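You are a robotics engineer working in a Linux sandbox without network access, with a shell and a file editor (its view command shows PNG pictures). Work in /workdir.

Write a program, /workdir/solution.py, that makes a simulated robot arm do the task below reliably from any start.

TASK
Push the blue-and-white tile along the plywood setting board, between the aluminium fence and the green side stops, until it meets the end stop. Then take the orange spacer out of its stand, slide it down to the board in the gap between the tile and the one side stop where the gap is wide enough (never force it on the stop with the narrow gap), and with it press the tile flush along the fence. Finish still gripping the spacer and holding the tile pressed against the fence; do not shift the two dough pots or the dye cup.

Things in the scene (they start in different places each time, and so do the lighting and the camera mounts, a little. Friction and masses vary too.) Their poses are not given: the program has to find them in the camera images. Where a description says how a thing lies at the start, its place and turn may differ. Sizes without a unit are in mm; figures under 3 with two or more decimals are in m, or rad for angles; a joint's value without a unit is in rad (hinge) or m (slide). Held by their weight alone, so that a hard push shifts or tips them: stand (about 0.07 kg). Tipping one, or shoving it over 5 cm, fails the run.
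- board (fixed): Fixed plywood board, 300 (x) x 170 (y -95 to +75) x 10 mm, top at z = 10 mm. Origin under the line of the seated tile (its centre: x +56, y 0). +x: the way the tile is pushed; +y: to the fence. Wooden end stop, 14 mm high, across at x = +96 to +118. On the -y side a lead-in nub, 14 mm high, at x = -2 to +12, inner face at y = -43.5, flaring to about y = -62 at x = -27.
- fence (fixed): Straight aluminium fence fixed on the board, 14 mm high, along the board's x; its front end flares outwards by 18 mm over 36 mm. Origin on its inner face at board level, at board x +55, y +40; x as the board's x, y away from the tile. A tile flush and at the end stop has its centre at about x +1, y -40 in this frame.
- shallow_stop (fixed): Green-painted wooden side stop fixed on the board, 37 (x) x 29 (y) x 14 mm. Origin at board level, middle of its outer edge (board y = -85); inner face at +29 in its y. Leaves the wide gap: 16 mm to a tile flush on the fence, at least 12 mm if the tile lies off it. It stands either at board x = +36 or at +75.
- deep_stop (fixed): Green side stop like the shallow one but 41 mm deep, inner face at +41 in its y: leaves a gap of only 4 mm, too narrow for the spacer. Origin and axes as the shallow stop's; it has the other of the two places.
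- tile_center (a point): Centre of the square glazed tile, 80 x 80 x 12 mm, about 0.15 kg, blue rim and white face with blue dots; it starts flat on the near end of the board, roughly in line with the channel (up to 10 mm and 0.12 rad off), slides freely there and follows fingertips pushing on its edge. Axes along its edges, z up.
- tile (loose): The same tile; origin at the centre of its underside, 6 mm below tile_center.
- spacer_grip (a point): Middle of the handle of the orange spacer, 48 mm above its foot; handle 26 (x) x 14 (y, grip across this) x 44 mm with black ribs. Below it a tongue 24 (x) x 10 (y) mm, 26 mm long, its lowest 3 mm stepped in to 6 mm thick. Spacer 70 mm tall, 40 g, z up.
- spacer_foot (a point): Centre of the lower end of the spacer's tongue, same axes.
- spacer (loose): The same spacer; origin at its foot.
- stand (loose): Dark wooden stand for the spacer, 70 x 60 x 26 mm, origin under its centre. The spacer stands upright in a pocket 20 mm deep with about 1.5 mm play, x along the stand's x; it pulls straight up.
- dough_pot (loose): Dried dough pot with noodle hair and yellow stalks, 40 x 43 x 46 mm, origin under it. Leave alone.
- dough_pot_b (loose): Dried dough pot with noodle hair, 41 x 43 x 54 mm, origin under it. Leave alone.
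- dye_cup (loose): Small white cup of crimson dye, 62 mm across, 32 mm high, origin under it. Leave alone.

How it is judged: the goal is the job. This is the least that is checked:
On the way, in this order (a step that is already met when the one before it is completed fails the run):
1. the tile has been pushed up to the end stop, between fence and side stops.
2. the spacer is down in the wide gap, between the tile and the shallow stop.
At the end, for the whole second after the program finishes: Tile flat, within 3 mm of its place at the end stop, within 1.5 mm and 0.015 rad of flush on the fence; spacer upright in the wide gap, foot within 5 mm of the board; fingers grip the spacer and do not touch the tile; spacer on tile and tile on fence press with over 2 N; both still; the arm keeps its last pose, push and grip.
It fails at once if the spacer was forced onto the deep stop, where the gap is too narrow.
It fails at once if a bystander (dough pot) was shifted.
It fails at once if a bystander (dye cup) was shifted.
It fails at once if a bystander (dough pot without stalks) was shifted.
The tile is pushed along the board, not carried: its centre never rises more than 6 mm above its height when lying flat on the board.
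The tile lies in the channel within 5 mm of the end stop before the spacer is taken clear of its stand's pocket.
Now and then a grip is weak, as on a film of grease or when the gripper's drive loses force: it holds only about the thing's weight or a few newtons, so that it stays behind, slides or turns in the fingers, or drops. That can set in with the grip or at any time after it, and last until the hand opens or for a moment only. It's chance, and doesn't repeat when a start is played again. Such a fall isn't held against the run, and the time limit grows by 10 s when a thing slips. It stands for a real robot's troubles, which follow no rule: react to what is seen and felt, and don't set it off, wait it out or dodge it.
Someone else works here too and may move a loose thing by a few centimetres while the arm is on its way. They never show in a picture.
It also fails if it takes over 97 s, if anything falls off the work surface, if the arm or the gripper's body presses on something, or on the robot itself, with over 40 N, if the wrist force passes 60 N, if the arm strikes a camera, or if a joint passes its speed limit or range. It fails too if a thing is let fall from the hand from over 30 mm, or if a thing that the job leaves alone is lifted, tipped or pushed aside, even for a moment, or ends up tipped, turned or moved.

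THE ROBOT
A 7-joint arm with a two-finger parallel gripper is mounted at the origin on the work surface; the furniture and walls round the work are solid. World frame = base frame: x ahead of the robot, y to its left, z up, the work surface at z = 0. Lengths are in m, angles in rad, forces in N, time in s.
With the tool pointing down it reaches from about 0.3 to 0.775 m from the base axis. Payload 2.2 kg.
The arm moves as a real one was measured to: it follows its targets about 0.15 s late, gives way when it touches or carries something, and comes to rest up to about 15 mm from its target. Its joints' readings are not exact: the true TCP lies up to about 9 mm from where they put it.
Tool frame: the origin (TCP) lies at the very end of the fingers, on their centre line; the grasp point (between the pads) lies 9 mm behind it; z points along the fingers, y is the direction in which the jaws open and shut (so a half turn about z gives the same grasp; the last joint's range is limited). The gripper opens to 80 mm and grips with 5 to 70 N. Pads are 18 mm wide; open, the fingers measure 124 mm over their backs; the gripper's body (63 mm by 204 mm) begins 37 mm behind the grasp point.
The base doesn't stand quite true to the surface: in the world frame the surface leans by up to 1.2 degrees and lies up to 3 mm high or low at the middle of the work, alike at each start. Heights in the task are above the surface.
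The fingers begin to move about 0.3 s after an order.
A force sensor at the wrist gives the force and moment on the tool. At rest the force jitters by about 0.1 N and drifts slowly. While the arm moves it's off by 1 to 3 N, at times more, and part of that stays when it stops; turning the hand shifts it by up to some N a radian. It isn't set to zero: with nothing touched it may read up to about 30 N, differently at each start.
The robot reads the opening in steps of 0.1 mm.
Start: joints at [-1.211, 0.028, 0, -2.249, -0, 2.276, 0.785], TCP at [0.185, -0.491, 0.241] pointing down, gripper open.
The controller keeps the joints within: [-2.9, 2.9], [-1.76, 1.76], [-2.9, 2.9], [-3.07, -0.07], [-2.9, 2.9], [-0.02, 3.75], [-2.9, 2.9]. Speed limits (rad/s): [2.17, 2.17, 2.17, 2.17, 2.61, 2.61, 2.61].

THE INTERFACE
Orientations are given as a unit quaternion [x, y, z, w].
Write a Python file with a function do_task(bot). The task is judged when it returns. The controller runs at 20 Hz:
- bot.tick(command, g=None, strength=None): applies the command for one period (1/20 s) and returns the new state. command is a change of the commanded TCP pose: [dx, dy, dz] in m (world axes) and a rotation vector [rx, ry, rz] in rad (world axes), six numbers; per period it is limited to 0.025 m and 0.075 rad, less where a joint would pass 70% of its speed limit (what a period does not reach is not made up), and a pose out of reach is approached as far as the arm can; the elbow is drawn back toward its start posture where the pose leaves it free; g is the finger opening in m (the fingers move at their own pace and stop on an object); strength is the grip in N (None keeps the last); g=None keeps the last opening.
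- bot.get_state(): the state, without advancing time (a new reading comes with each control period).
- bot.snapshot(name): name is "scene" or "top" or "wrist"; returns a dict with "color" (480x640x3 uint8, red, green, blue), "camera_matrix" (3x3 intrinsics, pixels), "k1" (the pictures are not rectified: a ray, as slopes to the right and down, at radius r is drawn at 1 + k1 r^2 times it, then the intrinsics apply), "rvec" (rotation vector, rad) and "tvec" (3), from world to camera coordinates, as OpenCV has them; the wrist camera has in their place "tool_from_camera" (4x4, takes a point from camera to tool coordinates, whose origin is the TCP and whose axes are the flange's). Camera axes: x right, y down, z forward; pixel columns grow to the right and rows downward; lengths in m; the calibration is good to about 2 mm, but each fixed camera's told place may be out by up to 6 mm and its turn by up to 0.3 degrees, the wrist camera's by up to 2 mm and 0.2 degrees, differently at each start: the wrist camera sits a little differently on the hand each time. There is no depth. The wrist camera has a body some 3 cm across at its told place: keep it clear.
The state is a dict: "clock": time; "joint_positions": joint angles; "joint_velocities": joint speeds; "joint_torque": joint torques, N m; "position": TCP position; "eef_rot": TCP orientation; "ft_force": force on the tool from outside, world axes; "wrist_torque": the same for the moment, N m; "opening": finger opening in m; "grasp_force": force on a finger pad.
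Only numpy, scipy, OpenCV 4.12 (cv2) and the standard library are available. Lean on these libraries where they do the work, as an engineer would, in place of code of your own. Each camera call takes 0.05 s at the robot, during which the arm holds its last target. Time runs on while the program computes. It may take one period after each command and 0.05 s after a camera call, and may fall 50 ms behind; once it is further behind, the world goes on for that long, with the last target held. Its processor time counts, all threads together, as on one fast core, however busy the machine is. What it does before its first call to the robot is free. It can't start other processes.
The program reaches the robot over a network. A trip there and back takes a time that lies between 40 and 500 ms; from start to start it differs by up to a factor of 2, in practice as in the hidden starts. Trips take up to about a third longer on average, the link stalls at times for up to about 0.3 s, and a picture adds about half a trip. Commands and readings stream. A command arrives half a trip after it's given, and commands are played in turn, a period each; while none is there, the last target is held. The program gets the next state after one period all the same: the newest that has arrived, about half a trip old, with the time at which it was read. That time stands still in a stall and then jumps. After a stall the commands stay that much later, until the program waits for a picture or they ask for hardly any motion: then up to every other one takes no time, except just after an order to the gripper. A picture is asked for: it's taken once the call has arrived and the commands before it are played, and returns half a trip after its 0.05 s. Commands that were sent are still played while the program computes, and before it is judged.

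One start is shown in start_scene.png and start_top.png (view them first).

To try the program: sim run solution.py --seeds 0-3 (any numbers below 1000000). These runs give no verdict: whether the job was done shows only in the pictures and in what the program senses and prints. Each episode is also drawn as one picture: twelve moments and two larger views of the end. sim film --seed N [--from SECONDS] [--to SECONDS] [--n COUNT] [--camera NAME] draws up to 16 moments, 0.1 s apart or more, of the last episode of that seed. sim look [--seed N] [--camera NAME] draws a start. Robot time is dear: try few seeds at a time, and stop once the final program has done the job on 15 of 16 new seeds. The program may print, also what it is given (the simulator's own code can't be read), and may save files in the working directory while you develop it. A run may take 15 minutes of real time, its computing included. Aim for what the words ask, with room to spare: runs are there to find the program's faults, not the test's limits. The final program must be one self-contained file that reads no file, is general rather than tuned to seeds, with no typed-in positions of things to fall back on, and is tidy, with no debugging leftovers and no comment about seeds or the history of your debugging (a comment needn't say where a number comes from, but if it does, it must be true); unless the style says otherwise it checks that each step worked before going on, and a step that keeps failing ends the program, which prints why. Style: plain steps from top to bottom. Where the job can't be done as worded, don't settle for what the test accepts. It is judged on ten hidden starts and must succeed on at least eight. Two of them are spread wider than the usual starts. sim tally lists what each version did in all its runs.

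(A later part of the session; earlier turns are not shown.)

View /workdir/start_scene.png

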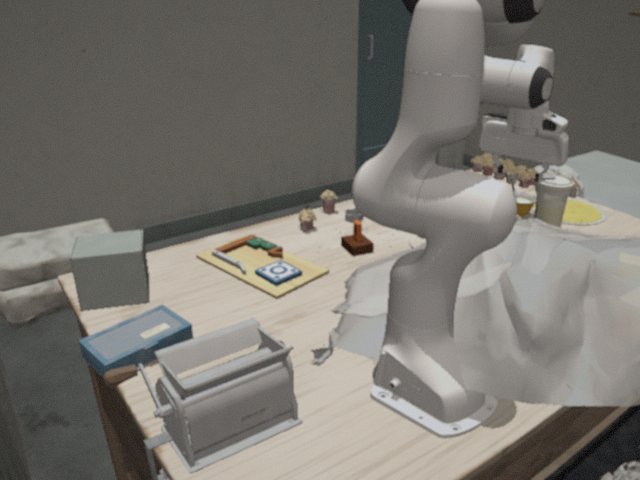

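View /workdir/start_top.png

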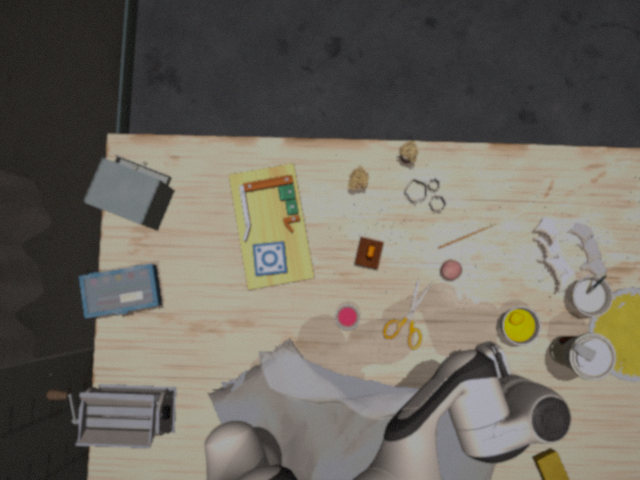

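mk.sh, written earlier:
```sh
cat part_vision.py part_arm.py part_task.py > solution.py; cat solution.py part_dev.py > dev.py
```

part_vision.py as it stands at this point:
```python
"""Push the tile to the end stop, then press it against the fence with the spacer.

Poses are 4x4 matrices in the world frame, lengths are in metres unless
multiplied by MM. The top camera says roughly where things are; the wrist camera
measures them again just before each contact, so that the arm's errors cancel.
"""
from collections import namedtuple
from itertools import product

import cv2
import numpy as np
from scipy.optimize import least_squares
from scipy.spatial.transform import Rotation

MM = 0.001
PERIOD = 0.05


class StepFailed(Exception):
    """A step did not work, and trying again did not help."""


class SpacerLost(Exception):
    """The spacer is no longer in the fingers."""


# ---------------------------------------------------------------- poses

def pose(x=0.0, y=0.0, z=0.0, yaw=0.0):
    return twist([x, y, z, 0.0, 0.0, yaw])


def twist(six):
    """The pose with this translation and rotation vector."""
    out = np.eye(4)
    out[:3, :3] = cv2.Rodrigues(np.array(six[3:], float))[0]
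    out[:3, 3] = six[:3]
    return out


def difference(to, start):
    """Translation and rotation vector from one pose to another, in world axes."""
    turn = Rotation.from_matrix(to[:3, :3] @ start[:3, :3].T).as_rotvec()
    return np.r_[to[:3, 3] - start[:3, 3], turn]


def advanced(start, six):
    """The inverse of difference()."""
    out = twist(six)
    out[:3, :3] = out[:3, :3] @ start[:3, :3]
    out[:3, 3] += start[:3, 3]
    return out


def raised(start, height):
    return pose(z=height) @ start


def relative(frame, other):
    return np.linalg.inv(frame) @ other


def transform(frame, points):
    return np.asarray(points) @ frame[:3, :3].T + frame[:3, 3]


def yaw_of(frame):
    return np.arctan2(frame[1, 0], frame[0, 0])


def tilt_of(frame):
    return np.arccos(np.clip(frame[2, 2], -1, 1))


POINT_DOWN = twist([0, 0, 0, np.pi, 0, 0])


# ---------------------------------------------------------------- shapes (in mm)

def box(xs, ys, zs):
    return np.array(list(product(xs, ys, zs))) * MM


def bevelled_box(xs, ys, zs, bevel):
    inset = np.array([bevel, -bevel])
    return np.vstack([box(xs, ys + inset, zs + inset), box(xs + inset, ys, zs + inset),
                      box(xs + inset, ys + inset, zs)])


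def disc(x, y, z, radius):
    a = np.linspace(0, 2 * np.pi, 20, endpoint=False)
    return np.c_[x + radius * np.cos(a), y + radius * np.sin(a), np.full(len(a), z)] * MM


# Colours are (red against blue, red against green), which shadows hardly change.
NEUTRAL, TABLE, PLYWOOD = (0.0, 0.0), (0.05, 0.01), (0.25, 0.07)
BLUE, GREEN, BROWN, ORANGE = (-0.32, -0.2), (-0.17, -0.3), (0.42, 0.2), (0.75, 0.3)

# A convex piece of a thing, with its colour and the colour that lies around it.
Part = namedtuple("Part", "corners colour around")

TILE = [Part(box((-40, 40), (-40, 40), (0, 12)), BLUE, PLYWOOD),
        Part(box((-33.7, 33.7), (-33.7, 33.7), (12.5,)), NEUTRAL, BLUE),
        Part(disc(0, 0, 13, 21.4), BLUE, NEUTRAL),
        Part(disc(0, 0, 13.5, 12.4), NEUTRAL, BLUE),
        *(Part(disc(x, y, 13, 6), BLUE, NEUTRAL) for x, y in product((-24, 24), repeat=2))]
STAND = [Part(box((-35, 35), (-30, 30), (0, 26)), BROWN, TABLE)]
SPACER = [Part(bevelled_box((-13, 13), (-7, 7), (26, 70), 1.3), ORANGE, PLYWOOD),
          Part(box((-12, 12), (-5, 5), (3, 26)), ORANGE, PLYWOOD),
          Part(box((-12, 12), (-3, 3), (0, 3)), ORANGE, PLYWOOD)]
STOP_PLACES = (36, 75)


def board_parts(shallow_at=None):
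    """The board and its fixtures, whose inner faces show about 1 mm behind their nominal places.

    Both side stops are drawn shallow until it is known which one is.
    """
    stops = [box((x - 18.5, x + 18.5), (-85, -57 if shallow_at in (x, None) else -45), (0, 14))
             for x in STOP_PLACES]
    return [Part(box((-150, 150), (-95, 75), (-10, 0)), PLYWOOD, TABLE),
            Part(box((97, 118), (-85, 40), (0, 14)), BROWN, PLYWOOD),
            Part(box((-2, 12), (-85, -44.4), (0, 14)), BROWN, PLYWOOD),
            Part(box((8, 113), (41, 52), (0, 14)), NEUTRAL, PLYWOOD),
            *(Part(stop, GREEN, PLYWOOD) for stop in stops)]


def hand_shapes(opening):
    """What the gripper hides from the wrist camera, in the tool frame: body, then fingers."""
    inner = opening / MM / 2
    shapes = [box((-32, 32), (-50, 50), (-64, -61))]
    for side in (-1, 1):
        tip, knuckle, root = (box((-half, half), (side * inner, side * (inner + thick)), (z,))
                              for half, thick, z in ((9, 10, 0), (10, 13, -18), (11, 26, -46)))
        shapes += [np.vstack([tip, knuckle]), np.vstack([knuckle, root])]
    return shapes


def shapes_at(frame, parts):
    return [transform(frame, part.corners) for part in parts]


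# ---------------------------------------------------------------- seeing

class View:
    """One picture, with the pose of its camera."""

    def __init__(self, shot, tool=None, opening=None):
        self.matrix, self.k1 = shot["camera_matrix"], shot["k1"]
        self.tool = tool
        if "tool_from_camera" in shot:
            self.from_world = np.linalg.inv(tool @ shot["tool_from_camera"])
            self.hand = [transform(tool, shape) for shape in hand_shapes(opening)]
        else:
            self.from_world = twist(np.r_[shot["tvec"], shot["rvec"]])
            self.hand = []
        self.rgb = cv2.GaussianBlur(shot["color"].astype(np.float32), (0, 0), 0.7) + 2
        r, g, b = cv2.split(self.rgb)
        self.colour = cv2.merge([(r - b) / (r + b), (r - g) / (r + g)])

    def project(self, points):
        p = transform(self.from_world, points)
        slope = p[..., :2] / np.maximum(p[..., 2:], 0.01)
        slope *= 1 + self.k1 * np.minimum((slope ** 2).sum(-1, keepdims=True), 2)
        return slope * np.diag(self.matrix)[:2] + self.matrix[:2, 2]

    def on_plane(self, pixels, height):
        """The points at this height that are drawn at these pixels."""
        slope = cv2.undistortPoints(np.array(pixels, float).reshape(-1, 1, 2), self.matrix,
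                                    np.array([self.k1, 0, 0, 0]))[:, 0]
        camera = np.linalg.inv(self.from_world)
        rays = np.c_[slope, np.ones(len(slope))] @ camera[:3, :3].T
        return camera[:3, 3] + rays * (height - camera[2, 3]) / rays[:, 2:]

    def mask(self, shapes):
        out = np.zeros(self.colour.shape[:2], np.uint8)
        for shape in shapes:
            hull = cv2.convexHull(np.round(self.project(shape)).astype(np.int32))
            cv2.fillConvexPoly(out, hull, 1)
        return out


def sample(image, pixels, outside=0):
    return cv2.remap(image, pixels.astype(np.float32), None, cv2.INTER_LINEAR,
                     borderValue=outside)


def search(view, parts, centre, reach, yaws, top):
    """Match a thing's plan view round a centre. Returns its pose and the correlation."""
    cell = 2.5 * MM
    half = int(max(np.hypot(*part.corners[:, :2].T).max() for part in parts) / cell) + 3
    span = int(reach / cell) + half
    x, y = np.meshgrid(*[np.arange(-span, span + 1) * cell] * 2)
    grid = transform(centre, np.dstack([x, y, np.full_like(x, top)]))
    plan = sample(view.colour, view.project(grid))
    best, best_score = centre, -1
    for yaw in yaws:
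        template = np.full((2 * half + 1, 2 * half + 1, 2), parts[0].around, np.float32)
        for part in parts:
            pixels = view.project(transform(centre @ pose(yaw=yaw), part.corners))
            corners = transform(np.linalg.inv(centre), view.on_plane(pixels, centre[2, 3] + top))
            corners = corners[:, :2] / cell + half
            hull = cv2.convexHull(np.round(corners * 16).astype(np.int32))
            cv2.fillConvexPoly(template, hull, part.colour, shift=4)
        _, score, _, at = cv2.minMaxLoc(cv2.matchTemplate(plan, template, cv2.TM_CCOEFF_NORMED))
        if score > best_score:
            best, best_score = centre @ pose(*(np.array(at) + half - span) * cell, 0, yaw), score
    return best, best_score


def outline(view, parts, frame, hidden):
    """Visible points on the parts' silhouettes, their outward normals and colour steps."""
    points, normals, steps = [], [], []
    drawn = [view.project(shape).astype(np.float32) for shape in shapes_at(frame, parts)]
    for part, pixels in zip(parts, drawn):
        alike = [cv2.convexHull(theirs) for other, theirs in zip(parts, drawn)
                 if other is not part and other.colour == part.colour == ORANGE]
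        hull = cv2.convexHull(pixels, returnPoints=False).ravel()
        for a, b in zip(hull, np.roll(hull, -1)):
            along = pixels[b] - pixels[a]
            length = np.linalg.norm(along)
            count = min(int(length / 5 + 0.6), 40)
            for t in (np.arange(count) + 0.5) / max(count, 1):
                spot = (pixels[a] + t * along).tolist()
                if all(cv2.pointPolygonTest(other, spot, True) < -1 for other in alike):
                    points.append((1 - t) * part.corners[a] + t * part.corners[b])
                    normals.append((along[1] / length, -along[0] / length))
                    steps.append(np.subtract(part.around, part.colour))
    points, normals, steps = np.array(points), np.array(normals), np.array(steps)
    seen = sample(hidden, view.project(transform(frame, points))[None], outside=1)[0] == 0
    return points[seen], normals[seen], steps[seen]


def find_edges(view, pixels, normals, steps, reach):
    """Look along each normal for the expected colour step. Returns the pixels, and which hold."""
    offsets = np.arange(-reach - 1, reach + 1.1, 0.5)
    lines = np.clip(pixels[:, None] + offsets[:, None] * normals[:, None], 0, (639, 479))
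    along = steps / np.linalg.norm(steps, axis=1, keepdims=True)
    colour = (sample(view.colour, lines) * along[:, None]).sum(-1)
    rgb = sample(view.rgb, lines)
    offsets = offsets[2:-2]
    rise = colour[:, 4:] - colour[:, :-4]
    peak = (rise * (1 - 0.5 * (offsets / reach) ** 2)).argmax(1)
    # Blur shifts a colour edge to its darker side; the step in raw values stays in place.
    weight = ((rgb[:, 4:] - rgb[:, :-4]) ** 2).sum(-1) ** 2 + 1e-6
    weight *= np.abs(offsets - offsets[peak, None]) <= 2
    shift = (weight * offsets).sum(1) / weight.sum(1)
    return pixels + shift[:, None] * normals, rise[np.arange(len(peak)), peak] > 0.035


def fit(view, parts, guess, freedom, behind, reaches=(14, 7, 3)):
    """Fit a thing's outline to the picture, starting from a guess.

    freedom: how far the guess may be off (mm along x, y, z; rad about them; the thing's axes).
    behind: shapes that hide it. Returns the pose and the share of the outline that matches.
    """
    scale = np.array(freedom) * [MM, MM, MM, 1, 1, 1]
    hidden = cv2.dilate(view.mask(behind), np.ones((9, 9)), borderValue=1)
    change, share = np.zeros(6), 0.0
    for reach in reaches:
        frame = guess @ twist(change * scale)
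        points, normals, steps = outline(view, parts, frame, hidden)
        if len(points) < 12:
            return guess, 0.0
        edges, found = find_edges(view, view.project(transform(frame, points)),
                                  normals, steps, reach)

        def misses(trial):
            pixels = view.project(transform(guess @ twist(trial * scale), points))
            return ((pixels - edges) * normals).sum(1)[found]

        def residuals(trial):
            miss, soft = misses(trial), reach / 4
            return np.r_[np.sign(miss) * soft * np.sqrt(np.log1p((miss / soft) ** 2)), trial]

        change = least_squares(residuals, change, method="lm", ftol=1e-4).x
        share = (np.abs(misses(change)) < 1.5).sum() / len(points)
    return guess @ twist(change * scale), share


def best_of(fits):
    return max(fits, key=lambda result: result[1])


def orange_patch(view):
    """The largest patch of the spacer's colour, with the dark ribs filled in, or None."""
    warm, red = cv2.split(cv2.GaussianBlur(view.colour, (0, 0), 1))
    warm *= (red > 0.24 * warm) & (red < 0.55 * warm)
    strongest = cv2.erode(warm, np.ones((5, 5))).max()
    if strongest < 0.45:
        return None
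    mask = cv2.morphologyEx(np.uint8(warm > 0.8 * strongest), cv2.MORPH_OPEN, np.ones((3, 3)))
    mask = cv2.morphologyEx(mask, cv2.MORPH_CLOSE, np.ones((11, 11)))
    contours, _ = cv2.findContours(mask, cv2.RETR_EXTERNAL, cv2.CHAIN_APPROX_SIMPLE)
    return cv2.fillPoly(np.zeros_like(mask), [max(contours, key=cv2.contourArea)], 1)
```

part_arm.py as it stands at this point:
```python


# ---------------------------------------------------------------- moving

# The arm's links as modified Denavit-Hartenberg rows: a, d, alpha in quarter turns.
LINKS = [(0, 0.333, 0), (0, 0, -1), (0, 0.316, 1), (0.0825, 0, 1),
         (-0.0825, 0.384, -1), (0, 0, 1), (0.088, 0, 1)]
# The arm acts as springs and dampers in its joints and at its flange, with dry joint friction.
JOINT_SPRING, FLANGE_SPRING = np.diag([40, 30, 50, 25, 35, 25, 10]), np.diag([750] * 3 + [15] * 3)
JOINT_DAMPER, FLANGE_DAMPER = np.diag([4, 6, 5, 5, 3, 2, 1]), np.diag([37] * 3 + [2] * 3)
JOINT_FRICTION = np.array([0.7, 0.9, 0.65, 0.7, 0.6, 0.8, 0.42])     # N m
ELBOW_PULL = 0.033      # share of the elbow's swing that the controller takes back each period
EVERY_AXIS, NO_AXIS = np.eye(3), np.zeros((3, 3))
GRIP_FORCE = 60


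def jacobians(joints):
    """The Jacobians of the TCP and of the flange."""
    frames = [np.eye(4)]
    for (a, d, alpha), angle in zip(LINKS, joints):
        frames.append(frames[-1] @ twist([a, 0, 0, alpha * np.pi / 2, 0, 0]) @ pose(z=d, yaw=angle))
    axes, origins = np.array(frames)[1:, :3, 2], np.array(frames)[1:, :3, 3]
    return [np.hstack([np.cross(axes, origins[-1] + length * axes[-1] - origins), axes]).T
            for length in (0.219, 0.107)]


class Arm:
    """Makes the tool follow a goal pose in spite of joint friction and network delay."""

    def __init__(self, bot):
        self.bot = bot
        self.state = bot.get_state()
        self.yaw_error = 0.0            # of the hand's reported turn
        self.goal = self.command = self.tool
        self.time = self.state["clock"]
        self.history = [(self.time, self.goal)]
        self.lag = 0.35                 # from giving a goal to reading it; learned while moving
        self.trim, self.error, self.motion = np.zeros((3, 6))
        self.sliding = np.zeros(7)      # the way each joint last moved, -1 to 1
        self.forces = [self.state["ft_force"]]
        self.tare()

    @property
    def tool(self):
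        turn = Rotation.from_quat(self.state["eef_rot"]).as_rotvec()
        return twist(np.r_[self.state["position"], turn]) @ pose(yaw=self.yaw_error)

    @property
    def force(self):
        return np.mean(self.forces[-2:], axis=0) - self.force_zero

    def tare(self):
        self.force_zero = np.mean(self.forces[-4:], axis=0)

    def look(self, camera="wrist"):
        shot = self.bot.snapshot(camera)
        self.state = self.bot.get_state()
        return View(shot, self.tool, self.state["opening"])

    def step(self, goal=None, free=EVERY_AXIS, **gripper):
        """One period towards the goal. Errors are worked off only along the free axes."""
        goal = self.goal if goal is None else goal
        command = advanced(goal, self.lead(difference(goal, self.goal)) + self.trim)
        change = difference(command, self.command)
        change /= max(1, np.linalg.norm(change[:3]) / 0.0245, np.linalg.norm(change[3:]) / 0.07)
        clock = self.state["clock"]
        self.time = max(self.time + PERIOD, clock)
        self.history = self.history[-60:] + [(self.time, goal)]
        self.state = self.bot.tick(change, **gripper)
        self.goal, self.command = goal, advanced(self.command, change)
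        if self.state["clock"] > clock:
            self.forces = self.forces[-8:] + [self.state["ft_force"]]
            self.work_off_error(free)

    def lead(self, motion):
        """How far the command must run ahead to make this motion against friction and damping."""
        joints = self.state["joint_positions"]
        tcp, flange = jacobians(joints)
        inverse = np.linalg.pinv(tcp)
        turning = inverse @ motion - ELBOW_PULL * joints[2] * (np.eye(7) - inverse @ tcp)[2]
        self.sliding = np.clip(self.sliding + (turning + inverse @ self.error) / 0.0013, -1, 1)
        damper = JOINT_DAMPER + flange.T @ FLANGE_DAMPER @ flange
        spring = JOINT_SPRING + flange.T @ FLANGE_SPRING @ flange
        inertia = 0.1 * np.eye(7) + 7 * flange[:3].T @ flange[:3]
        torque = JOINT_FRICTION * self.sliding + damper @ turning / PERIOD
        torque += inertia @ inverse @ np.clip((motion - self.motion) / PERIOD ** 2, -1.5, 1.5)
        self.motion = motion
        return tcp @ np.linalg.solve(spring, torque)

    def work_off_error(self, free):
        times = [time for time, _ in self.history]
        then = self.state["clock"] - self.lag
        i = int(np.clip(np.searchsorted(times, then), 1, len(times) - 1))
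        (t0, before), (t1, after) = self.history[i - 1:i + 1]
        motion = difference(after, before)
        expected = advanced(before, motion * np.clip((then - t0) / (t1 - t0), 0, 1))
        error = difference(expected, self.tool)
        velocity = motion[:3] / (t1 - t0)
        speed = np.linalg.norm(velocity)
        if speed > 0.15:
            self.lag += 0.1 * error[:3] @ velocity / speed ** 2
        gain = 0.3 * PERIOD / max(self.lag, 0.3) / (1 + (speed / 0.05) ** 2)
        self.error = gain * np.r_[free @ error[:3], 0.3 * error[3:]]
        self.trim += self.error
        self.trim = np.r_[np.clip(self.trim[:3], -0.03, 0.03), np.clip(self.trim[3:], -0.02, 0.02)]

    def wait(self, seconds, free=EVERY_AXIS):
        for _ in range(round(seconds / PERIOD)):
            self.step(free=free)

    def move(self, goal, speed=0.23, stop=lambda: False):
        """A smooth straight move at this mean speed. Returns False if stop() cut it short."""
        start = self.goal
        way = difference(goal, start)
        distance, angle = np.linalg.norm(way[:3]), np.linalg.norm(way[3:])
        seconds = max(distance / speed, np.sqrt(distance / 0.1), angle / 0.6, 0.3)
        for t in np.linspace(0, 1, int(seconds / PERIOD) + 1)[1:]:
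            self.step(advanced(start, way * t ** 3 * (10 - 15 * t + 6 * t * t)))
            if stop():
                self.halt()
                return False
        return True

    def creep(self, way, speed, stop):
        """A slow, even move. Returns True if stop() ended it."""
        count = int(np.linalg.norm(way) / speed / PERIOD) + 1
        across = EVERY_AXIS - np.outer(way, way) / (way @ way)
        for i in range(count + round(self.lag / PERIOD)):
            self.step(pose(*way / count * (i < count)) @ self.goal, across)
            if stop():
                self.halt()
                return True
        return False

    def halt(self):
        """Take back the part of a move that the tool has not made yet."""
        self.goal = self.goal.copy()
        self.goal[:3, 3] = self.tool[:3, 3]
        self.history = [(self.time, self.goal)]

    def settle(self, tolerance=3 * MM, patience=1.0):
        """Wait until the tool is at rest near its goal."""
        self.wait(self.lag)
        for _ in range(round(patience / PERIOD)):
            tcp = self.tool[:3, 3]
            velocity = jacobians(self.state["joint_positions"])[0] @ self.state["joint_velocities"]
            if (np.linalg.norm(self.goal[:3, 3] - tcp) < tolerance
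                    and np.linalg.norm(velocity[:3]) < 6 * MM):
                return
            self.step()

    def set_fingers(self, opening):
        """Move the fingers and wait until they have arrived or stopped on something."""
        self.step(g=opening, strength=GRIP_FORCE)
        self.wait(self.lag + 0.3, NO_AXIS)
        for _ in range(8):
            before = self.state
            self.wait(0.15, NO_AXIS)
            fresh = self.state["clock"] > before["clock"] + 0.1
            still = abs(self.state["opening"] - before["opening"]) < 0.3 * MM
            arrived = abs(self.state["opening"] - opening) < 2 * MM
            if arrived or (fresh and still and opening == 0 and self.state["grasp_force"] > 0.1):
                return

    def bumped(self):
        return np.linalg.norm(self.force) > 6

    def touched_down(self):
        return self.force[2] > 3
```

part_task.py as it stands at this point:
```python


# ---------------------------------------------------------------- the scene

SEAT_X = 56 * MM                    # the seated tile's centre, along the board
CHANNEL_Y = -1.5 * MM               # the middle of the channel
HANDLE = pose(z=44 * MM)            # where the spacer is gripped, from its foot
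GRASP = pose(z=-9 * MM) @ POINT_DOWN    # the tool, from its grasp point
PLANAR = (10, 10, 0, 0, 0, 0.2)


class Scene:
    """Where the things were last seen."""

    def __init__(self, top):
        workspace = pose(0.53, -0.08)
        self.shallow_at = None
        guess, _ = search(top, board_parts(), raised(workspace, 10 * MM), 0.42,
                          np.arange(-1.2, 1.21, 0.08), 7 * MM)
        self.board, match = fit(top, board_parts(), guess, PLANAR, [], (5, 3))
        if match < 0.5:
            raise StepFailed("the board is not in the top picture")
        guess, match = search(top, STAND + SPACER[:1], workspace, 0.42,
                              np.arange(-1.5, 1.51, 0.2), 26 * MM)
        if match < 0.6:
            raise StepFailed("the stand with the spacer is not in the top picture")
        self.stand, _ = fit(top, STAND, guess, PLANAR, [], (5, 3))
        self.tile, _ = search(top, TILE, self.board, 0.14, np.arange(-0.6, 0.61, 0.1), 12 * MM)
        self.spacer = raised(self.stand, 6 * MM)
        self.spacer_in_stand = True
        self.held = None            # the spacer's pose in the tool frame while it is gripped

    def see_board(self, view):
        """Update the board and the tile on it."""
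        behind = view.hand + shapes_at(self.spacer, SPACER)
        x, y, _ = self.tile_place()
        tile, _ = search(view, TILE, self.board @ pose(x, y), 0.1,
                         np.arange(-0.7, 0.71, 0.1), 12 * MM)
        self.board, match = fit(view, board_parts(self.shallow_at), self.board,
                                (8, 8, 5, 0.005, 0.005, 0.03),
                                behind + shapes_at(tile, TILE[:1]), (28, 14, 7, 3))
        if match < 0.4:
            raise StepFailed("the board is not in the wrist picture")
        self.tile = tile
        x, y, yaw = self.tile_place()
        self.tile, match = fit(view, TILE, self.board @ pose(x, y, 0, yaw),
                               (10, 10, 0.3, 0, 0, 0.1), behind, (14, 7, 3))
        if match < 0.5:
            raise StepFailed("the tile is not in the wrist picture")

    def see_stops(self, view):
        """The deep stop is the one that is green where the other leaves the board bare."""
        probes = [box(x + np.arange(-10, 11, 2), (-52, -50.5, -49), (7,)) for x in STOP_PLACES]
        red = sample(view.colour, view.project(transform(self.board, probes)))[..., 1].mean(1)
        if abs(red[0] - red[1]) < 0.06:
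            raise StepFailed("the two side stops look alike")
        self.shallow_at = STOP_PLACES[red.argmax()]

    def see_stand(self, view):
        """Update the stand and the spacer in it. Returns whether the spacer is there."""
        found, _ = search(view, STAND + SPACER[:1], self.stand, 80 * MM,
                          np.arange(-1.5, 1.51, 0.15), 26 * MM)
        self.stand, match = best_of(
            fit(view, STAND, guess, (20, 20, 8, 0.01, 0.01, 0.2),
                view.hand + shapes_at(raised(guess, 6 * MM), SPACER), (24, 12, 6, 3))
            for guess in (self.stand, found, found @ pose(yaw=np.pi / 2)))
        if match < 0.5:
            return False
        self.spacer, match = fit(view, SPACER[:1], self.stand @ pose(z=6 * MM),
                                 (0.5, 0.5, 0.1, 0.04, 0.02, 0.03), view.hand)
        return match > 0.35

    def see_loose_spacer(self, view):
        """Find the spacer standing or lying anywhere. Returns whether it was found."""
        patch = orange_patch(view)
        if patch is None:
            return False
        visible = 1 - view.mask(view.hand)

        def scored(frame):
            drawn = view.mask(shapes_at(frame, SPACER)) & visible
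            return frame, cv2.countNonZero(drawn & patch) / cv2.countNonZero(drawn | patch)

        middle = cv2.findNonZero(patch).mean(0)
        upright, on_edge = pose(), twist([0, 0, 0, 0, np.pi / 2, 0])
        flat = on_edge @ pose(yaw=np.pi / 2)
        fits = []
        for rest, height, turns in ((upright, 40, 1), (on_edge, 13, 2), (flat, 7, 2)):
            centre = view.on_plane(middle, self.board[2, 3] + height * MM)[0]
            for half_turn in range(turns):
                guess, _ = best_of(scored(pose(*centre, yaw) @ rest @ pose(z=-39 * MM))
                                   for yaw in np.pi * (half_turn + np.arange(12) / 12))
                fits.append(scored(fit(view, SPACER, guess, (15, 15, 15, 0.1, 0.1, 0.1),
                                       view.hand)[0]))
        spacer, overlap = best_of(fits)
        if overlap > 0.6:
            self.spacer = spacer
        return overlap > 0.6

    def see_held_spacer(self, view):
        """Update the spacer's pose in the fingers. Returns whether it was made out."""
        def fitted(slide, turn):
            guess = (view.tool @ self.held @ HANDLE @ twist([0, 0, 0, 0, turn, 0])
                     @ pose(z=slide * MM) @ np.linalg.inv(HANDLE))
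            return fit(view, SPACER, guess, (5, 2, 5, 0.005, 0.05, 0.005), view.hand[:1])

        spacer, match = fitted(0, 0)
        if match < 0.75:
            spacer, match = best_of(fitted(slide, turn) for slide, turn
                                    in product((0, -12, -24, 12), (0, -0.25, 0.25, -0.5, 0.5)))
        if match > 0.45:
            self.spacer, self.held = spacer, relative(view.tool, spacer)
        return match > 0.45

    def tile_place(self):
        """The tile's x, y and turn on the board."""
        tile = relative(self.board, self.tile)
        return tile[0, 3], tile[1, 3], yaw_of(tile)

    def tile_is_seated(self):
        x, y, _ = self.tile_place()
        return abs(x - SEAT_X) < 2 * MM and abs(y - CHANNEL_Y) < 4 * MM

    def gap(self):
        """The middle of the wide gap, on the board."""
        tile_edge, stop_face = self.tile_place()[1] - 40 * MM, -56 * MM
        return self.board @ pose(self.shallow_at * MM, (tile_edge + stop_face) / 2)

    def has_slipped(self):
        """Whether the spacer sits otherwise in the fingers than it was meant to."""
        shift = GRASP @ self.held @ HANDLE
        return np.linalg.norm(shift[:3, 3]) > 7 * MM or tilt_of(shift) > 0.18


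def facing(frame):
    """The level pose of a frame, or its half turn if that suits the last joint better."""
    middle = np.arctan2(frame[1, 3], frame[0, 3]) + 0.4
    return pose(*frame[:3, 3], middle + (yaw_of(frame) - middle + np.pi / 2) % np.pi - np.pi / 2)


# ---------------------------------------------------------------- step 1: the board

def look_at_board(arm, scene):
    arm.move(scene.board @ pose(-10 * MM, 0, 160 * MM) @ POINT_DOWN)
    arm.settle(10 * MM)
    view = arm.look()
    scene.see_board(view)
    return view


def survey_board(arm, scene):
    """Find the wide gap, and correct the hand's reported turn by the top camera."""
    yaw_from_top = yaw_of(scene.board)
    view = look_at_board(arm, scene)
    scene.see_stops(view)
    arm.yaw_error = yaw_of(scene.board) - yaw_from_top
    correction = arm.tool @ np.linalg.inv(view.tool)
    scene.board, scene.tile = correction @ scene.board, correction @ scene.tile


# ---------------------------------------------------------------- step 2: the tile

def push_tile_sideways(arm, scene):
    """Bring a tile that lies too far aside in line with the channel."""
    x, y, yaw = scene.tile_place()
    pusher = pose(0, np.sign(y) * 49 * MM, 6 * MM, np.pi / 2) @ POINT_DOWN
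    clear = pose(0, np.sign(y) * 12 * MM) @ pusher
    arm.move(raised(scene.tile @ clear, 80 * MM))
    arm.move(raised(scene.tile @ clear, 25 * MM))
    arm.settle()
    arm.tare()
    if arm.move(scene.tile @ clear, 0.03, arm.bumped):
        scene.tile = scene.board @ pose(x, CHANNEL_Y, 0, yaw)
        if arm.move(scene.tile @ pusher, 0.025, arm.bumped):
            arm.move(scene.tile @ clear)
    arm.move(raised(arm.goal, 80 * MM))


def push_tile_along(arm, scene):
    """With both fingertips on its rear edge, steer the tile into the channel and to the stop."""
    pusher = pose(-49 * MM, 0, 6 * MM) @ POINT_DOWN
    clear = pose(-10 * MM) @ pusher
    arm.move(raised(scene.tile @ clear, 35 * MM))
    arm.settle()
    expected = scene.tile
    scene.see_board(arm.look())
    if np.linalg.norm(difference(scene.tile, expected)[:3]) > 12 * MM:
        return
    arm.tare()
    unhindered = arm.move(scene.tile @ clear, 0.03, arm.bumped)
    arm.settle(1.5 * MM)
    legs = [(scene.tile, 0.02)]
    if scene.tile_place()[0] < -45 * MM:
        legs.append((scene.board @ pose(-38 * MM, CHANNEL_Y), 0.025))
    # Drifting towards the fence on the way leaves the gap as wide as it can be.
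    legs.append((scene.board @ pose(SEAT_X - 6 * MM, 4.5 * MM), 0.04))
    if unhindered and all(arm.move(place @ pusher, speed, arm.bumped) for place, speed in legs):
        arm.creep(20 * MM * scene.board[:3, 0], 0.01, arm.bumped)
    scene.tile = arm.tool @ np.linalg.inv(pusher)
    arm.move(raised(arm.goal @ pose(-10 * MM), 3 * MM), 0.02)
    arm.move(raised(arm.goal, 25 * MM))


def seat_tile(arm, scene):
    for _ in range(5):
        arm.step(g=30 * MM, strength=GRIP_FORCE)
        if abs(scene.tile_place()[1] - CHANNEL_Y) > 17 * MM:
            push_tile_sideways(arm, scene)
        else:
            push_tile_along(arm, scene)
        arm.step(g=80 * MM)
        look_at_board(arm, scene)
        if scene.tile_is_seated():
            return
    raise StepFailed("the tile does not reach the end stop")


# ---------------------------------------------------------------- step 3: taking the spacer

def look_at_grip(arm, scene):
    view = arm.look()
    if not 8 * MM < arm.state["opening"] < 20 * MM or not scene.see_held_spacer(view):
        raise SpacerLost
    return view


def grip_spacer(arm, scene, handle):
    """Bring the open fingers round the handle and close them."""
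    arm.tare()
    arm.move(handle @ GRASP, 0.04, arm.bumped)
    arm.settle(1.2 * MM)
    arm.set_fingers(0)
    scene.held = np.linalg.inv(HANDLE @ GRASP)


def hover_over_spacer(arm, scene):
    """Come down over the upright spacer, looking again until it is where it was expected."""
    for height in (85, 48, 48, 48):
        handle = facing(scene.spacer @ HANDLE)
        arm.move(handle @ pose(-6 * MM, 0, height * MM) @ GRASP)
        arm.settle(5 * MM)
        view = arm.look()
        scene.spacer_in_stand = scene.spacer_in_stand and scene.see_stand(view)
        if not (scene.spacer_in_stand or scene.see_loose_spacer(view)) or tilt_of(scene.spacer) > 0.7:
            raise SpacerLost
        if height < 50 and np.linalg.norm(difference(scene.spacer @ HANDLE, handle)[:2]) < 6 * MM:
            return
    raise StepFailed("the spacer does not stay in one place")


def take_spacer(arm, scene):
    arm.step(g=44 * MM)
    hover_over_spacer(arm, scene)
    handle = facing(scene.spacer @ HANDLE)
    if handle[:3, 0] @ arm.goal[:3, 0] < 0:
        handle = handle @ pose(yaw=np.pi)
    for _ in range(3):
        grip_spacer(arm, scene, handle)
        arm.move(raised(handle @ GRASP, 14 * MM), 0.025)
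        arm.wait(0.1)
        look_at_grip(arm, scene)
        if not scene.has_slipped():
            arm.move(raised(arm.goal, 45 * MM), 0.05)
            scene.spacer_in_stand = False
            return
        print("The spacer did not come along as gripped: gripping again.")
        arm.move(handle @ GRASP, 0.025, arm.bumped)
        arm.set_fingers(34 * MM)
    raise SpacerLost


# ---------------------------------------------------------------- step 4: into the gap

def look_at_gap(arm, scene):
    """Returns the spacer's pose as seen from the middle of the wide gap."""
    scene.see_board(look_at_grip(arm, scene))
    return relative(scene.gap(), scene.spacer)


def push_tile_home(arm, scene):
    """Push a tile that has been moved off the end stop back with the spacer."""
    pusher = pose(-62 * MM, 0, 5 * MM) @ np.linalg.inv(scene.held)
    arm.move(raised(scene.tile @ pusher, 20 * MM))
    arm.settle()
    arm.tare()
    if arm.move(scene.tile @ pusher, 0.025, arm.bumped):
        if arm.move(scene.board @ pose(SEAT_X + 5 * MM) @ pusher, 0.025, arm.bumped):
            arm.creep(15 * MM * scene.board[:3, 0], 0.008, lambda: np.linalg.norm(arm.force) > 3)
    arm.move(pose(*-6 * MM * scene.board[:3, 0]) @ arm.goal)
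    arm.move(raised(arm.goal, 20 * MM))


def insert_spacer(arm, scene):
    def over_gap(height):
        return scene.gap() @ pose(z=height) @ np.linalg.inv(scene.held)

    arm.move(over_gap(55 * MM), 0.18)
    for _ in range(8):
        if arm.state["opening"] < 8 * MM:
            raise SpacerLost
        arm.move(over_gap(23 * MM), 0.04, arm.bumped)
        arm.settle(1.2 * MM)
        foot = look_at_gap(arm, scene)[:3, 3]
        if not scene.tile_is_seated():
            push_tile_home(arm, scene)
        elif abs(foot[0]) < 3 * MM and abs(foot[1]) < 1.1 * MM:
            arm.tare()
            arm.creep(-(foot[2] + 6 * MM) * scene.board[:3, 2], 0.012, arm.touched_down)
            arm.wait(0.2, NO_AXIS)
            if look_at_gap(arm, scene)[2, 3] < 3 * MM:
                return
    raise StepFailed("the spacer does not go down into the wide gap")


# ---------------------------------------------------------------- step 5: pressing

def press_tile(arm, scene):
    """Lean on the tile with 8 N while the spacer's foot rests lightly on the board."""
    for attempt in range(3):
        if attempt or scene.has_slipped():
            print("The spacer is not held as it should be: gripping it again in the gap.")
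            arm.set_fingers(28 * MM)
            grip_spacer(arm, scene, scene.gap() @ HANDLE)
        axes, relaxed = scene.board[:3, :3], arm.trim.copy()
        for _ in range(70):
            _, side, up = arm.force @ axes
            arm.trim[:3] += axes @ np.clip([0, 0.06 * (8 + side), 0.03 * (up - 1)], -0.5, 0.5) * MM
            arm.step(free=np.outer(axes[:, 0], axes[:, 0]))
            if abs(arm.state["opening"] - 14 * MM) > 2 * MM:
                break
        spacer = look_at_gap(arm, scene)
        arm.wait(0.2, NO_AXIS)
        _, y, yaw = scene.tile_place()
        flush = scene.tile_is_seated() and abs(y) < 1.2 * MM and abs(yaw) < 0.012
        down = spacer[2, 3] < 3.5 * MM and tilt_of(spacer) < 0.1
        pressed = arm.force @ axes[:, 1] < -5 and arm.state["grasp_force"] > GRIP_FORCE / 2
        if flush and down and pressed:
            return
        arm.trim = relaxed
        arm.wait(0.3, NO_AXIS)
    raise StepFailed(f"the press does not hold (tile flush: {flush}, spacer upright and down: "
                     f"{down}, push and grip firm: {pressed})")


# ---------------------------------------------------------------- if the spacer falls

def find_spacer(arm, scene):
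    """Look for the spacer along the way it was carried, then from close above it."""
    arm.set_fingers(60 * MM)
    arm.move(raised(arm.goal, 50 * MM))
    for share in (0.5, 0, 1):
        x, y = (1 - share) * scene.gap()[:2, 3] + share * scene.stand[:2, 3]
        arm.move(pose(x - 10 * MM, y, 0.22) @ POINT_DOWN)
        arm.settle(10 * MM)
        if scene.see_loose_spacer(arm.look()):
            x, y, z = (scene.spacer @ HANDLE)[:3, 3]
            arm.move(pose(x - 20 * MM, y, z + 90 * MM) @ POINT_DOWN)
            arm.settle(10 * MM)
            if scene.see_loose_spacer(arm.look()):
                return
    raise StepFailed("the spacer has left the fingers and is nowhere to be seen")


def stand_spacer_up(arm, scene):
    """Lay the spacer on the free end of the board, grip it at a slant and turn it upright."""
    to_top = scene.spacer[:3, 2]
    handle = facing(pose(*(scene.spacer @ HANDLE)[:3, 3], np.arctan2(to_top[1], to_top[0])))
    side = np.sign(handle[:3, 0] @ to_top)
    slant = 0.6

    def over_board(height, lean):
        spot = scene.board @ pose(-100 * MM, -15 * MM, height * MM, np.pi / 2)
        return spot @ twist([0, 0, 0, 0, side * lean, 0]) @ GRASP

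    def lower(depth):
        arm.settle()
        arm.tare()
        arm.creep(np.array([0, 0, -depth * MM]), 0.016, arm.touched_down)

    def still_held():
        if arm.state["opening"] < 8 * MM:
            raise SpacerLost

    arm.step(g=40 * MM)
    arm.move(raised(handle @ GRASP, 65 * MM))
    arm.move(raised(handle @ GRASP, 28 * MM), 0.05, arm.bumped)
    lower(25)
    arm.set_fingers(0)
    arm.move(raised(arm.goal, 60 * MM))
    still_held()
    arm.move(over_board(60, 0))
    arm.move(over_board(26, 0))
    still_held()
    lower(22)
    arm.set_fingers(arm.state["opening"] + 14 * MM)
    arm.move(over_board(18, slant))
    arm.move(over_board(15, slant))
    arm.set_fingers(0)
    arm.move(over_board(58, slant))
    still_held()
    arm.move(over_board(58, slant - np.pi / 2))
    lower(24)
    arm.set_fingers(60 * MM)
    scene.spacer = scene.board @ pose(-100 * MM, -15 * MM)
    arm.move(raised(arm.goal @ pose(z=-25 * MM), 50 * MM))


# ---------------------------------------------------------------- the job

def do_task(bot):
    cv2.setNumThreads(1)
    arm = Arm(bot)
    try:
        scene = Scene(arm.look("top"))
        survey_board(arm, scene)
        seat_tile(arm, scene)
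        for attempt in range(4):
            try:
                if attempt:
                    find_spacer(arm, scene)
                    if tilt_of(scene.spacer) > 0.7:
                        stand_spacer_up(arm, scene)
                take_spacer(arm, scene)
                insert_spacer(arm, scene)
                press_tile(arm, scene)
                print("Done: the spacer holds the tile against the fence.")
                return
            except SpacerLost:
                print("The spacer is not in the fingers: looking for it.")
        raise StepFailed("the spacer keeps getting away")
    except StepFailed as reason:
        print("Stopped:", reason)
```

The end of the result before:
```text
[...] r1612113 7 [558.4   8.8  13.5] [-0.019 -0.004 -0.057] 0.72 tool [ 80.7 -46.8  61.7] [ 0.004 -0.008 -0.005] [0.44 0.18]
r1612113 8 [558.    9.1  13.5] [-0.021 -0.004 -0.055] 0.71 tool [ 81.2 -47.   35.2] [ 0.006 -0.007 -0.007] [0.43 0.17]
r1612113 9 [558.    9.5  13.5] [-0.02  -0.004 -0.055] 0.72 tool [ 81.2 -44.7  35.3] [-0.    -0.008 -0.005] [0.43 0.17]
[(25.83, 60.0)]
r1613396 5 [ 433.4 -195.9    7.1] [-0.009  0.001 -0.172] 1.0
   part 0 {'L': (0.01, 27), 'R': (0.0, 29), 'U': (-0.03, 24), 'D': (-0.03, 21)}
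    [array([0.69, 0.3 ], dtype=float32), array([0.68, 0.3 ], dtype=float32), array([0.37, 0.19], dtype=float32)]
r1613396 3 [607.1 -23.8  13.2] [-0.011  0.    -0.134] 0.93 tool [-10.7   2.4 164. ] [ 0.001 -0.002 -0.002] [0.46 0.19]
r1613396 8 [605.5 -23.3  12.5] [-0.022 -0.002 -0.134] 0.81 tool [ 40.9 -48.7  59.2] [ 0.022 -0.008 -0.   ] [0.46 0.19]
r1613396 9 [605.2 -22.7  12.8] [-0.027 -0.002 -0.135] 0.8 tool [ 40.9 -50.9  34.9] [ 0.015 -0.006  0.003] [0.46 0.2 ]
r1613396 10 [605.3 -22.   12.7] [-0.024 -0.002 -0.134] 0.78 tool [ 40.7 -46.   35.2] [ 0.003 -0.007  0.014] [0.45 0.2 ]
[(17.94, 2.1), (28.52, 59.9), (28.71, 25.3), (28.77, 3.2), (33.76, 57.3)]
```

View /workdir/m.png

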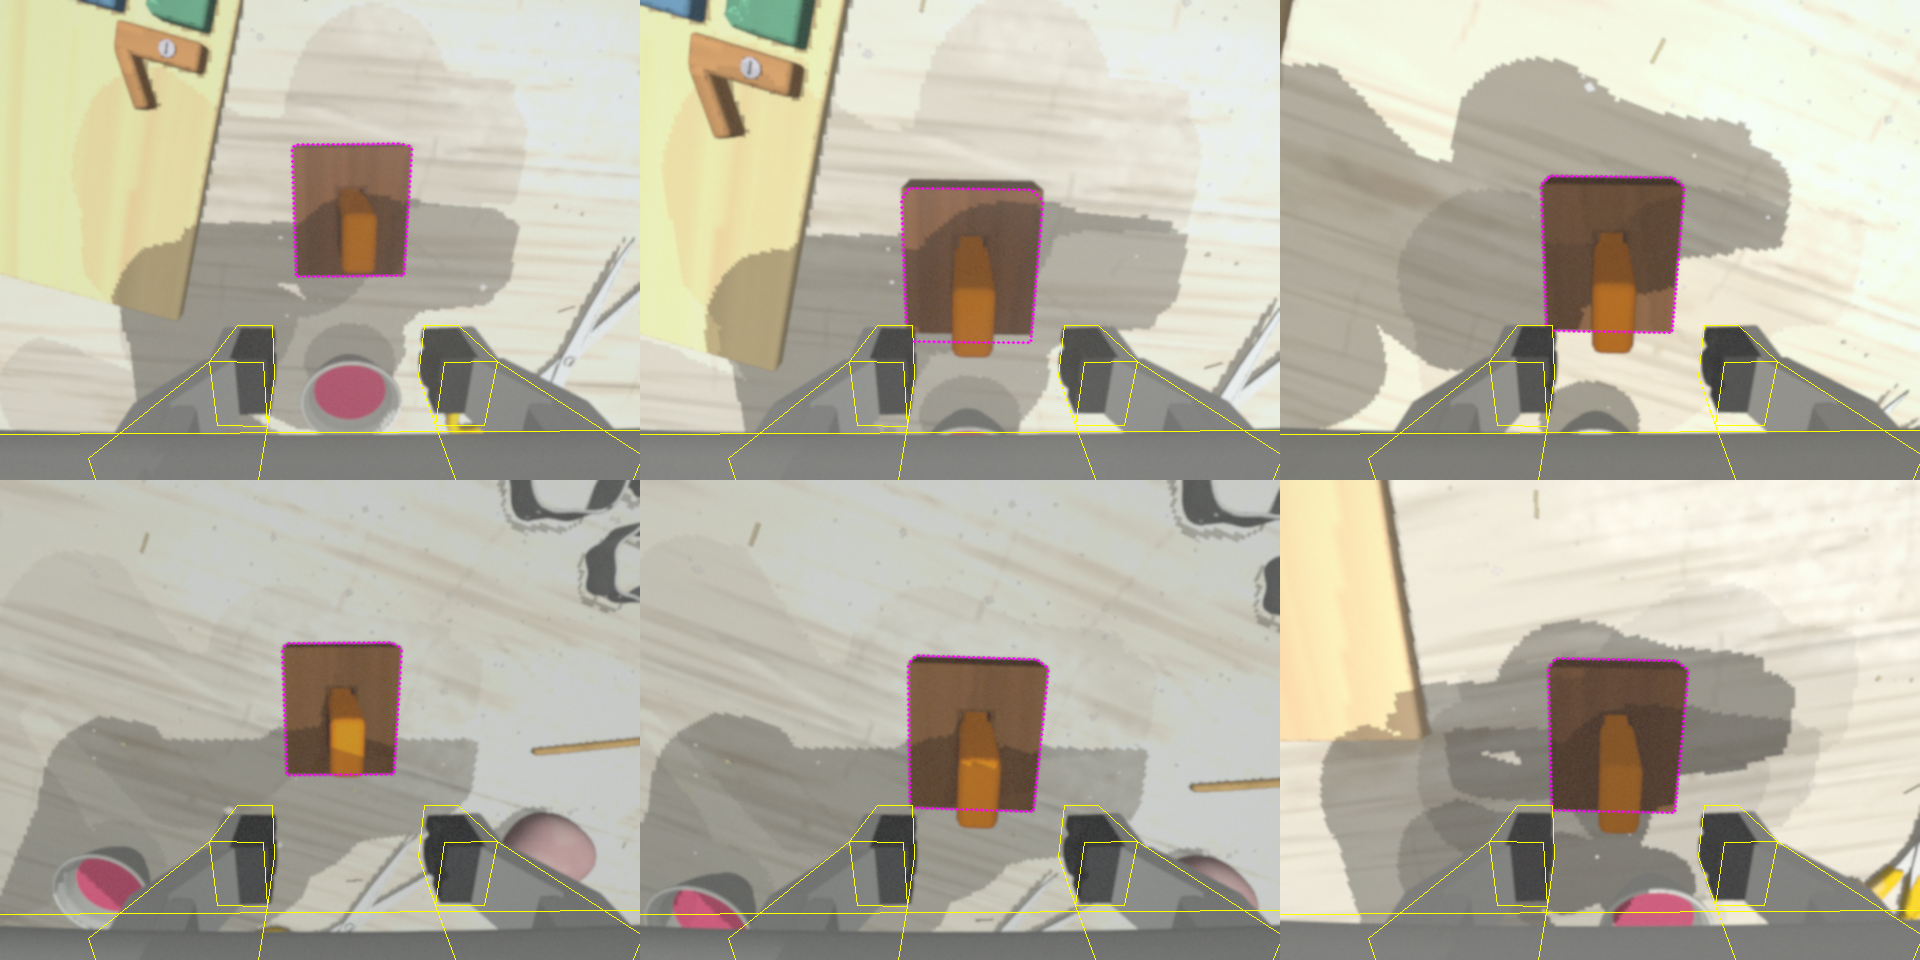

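```bash
cd /workdir; cat > ed.py <<'E'
def ed(fn,*pairs):
    s=open(fn).read()
    for a,b in pairs:
        assert a in s,(fn,a)
        s=s.replace(a,b)
    open(fn,'w').write(s)
E
python3 - <<'E'
from ed import ed
ed('part_vision.py',
('''# A convex piece of a thing, with its colour and the colour that lies around it.
Part = namedtuple("Part", "corners colour around")''','''# A convex piece of a thing: its colour, the colour around it, and how far its being
# darker than its surroundings counts in finding its edge.
Part = namedtuple("Part", "corners colour around darker", defaults=[0.0])'''),
("(0, 26)), BROWN, TABLE)]","(0, 26)), BROWN, TABLE, darker=0.12)]"),
("(r - g) / (r + g)])\n","(r - g) / (r + g)])\n        self.features = np.dstack([self.colour, cv2.log(r + g + b)])\n"),
("steps.append(np.subtract(part.around, part.colour))","steps.append((*np.subtract(part.around, part.colour), part.darker))"),
("(sample(view.colour, lines)","(sample(view.features, lines)"),
('''    mask = cv2.morphologyEx(np.uint8(warm > 0.8 * strongest), cv2.MORPH_OPEN, np.ones((3, 3)))
''','''    excess = warm - (strongest + 0.38) / 2
    mask = cv2.morphologyEx(np.uint8(excess > 0), cv2.MORPH_OPEN, np.ones((3, 3)))
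'''),
('''    return cv2.fillPoly(np.zeros_like(mask), [max(contours, key=cv2.contourArea)], 1)
''','''    patches = [cv2.fillPoly(np.zeros_like(mask), [contour], 1) for contour in contours]
    return max(patches, key=lambda patch: excess[patch > 0].clip(0).sum())
'''),("The largest patch","The clearest patch"))
ed('part_arm.py',
('''        gain = 0.3''','''        if speed > 0.004:       # an error along the way is mostly delay, which passes by itself
            error[:3] -= velocity * (error[:3] @ velocity) / speed ** 2
        gain = 0.3'''),
('''    def touched_down''','''    def grip_is_weak(self):
        return self.state["grasp_force"] < GRIP_FORCE / 2

    def check_holding(self):
        if self.state["opening"] < 8 * MM:
            raise SpacerLost

    def touched_down'''))
ed('part_task.py',
('''    def see_board(self, view):
        """Update the board and the tile on it."""''','''    def see_board(self, view, lean=0.0):
        """Update the board and the tile on it. Only a view of all of it tells how it leans."""'''),
("(8, 8, 5, 0.005, 0.005, 0.03)","(8, 8, 5, lean, lean, 0.03)"),
("    scene.see_board(view)\n    return view","    scene.see_board(view, lean=0.005)\n    return view"),
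('''                          np.arange(-1.5, 1.51, 0.15), 26 * MM)
        self.stand, match = best_of(
            fit(view, STAND, guess, (20, 20, 8, 0.01, 0.01, 0.2),
                view.hand + shapes_at(raised(guess, 6 * MM), SPACER), (24, 12, 6, 3))
            for guess in (self.stand, found, found @ pose(yaw=np.pi / 2)))
        if match < 0.5:
            return False
''','''                          np.arange(-0.75, 0.76, 0.15), 26 * MM)
        fits = [fit(view, STAND, guess, (20, 20, 3, 0.01, 0.01, 0.2),
                    view.hand + shapes_at(raised(guess, 6 * MM), SPACER), (24, 12, 6, 3))
                for guess in (self.stand, found, found @ pose(yaw=np.pi / 2))]
        fits = [(stand, match) for stand, match in fits
                if match > 0.5 and abs(relative(self.board, stand)[2, 3] + 10 * MM) < 11 * MM]
        if not fits:
            return False
        self.stand, _ = best_of(fits)
'''),
('''    if not 8 * MM < arm.state["opening"] < 20 * MM or not''','''    arm.check_holding()
    if arm.state["opening"] > 20 * MM or not'''),
('''    for _ in range(3):
        grip_spacer(arm, scene, handle)
        arm.move(raised(handle @ GRASP, 14 * MM), 0.025)
        arm.wait(0.1)
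        look_at_grip(arm, scene)
        if not scene.has_slipped():
            arm.move(raised(arm.goal, 45 * MM), 0.05)
            scene.spacer_in_stand = False
            return
        print("The spacer did not come along as gripped: gripping again.")
''','''    for _ in range(3):
        grip_spacer(arm, scene, handle)
        if arm.move(raised(handle @ GRASP, 14 * MM), 0.025, arm.grip_is_weak):
            arm.wait(0.1)
            look_at_grip(arm, scene)
            if not scene.has_slipped() and arm.move(raised(arm.goal, 42 * MM), 0.05, arm.grip_is_weak):
                scene.spacer_in_stand = False
                return
        arm.wait(arm.lag + 0.2)
        arm.check_holding()
        print("The grip on the spacer is weak or has slipped: gripping again.")
'''),
('''        if arm.state["opening"] < 8 * MM:
            raise SpacerLost
        arm.move(over_gap(23''','''        arm.check_holding()
        arm.move(over_gap(20'''),
("if attempt or scene.has_slipped():","if attempt or scene.has_slipped() or arm.grip_is_weak():"),
('''    def still_held():
        if arm.state["opening"] < 8 * MM:
            raise SpacerLost

''',''),("still_held()","arm.check_holding()"),
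("return np.linalg.norm(shift[:3, 3]) > 7 * MM","return np.abs(shift[:3, 3]).max() > 8 * MM"))
E
cat > part_drop.py <<'E'
_D={'n':None,'done':False}
_ins=insert_spacer;_st2=Arm.step
def insert_spacer(arm,scene):
    if not _D['done']: _D['n']=int(abs(scene.board[0,3])*1e5)%45+3;_D['done']=True;print('DROP in',_D['n'])
    _ins(arm,scene)
def _s3(self,*a,**k):
    if _D['n'] is not None:
        _D['n']-=1
        if _D['n']==0: k['g']=.018
        if _D['n']==-6: k['g']=0;_D['n']=None
    _st2(self,*a,**k)
Arm.step=_s3
E
sh mk.sh; cat dev.py part_drop.py > devdrop.py; time sim run devdrop.py --seeds 3-4
```

```text
seed 3: ran (93.86 s, 4.84 s of it while the program computed)
  peaks (forces smoothed over 0.04 s; joint_speed as a share of its limit): {'wrist_N': 11.72, 'joint_speed': 0.7}
  printed:
    4.3 look_at_board tile [ -79.3    4.2 -121.6] 
    19.3 look_at_board tile [56.1 -0.2 -0.9] 
    28.7 take_spacer tile [56.1 -0.2 -0.9]  held [-2.1 -0.6 -2.8] [-0.004  0.012  0.002] g 13.7 60
    DROP in 21
    32.0 look_at_gap tile [56.1 -0.2 -0.9] gap [-168.8 -169.1    6.6] [ 0.01  -0.001  0.29 ] F [-0.1  0.2  0.2] held [-2.1 -0.6 -2.8] [-0.004  0.012  0.002] g 0.4 0
    The spacer is not in the fingers: looking for it.
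    38.6 find_spacer tile [56.1 -0.2 -0.9]  held [-2.1 -0.6 -2.8] [-0.004  0.012  0.002] g 60.1 0
    61.2 stand_spacer_up tile [56.1 -0.2 -0.9]  held [-2.1 -0.6 -2.8] [-0.004  0.012  0.002] g 60.1 0
    73.3 take_spacer tile [56.1 -0.2 -0.9]  held [ 3.7 -0.6  1.8] [-0.003  0.097  0.003] g 13.7 60
    76.5 look_at_gap tile [55.   0.2 -2.4] gap [ 3.7 -0.5 20.4] [-0.001 -0.038 -0.002] F [ 0.  -0.3  0. ] held [ 4.6 -0.5  1.9] [-0.006  0.124  0.007] g 13.7 60
    79.2 look_at_gap tile [54.8  0.3 -1.5] gap [-0.6 -0.9  0.8] [-0.002  0.039 -0.005] F [-0.  -0.2 -0.2] held [  1.9  -0.7 -16.4] [-0.007  0.229  0.009] g 13.7 60
    81.4 look_at_gap tile [54.8  0.4 -1.1] gap [ 1.1 -0.  14.5] [ 0.    -0.057 -0.001] F [0.  0.1 0. ] held [ 5.  -0.4  2.2] [-0.007  0.124  0.014] g 13.7 60
    83.2 look_at_gap tile [54.8  0.3 -0.4] gap [ 2.2 -0.  20.2] [-0.001 -0.074  0.002] F [-0.3  0.1 -0.1] held [ 5.  -0.4  2.4] [-0.006  0.113  0.017] g 13.7 60
    87.1 look_at_gap tile [54.8  0.3  1.2] gap [ 2.6 -0.4 -4.1] [-0.002 -0.055  0.003] F [ 0.3  0.2 -0.2] held [ 5.3 -0.3  2.7] [-0.007  0.131  0.021] g 13.7 60
    91.6 look_at_gap tile [54.8  0.2  1.4] gap [ 2.5  0.5 -4.5] [-0.005 -0.035  0.011] F [-1.  -7.9  0.8] held [ 5.7 -0.3  2.4] [-0.006  0.15   0.02 ] g 13.7 60
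    Done: the spacer holds the tile against the fence.
    LOG r1698184 lag 0.46 yawerr 0.019
seed 4: ran (38.52 s, 1.87 s of it while the program computed)
  peaks (forces smoothed over 0.04 s; joint_speed as a share of its limit): {'wrist_N': 8.6, 'joint_speed': 0.38}
  printed:
    4.3 look_at_board tile [-74.2  -6.3  46.8] 
    16.7 look_at_board tile [56.2 -0.7  1. ] 
    25.2 take_spacer tile [56.2 -0.7  1. ]  held [-3.5 -0.7 -3.5] [0.    0.001 0.003] g 13.7 60
    DROP in 44
    28.0 look_at_gap tile [55.2 -0.4 -1.6] gap [ 1.6 -0.1 20.8] [ 0.001  0.004 -0.002] F [-0.7 -0.1  0.2] held [-3.4 -0.7 -3.3] [-0.001  0.006  0.006] g 17.8 0
    29.6 look_at_gap tile [55.2 -0.4 -2. ] gap [ 3.7 -0.1 -3.8] [ 0.006 -0.05   0.   ] F [-1.1 -0.1  5.7] held [ -4.   -0.9 -25.5] [ 0.004 -0.048  0.008] g 13.7 60
    The spacer is not held as it should be: gripping it again in the gap.
    36.7 look_at_gap tile [55.4  0.3 -2. ] gap [ 2.6  2.1 -2.1] [-0.001 -0.003  0.005] F [ 0.4 -7.6  0.5] held [ 2.2 -0.8 -1.1] [ 0.001 -0.001  0.004] g 13.7 60
    Done: the spacer holds the tile against the fence.
    LOG r1693702 lag 0.36 yawerr 0.029
seed 3 drawn, picture: /workdir/pics/film_10_3.png
seed 4 drawn, picture: /workdir/pics/film_10_4.png
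2 run

real	1m32.187s
user	0m0.040s
sys	0m0.000s
```

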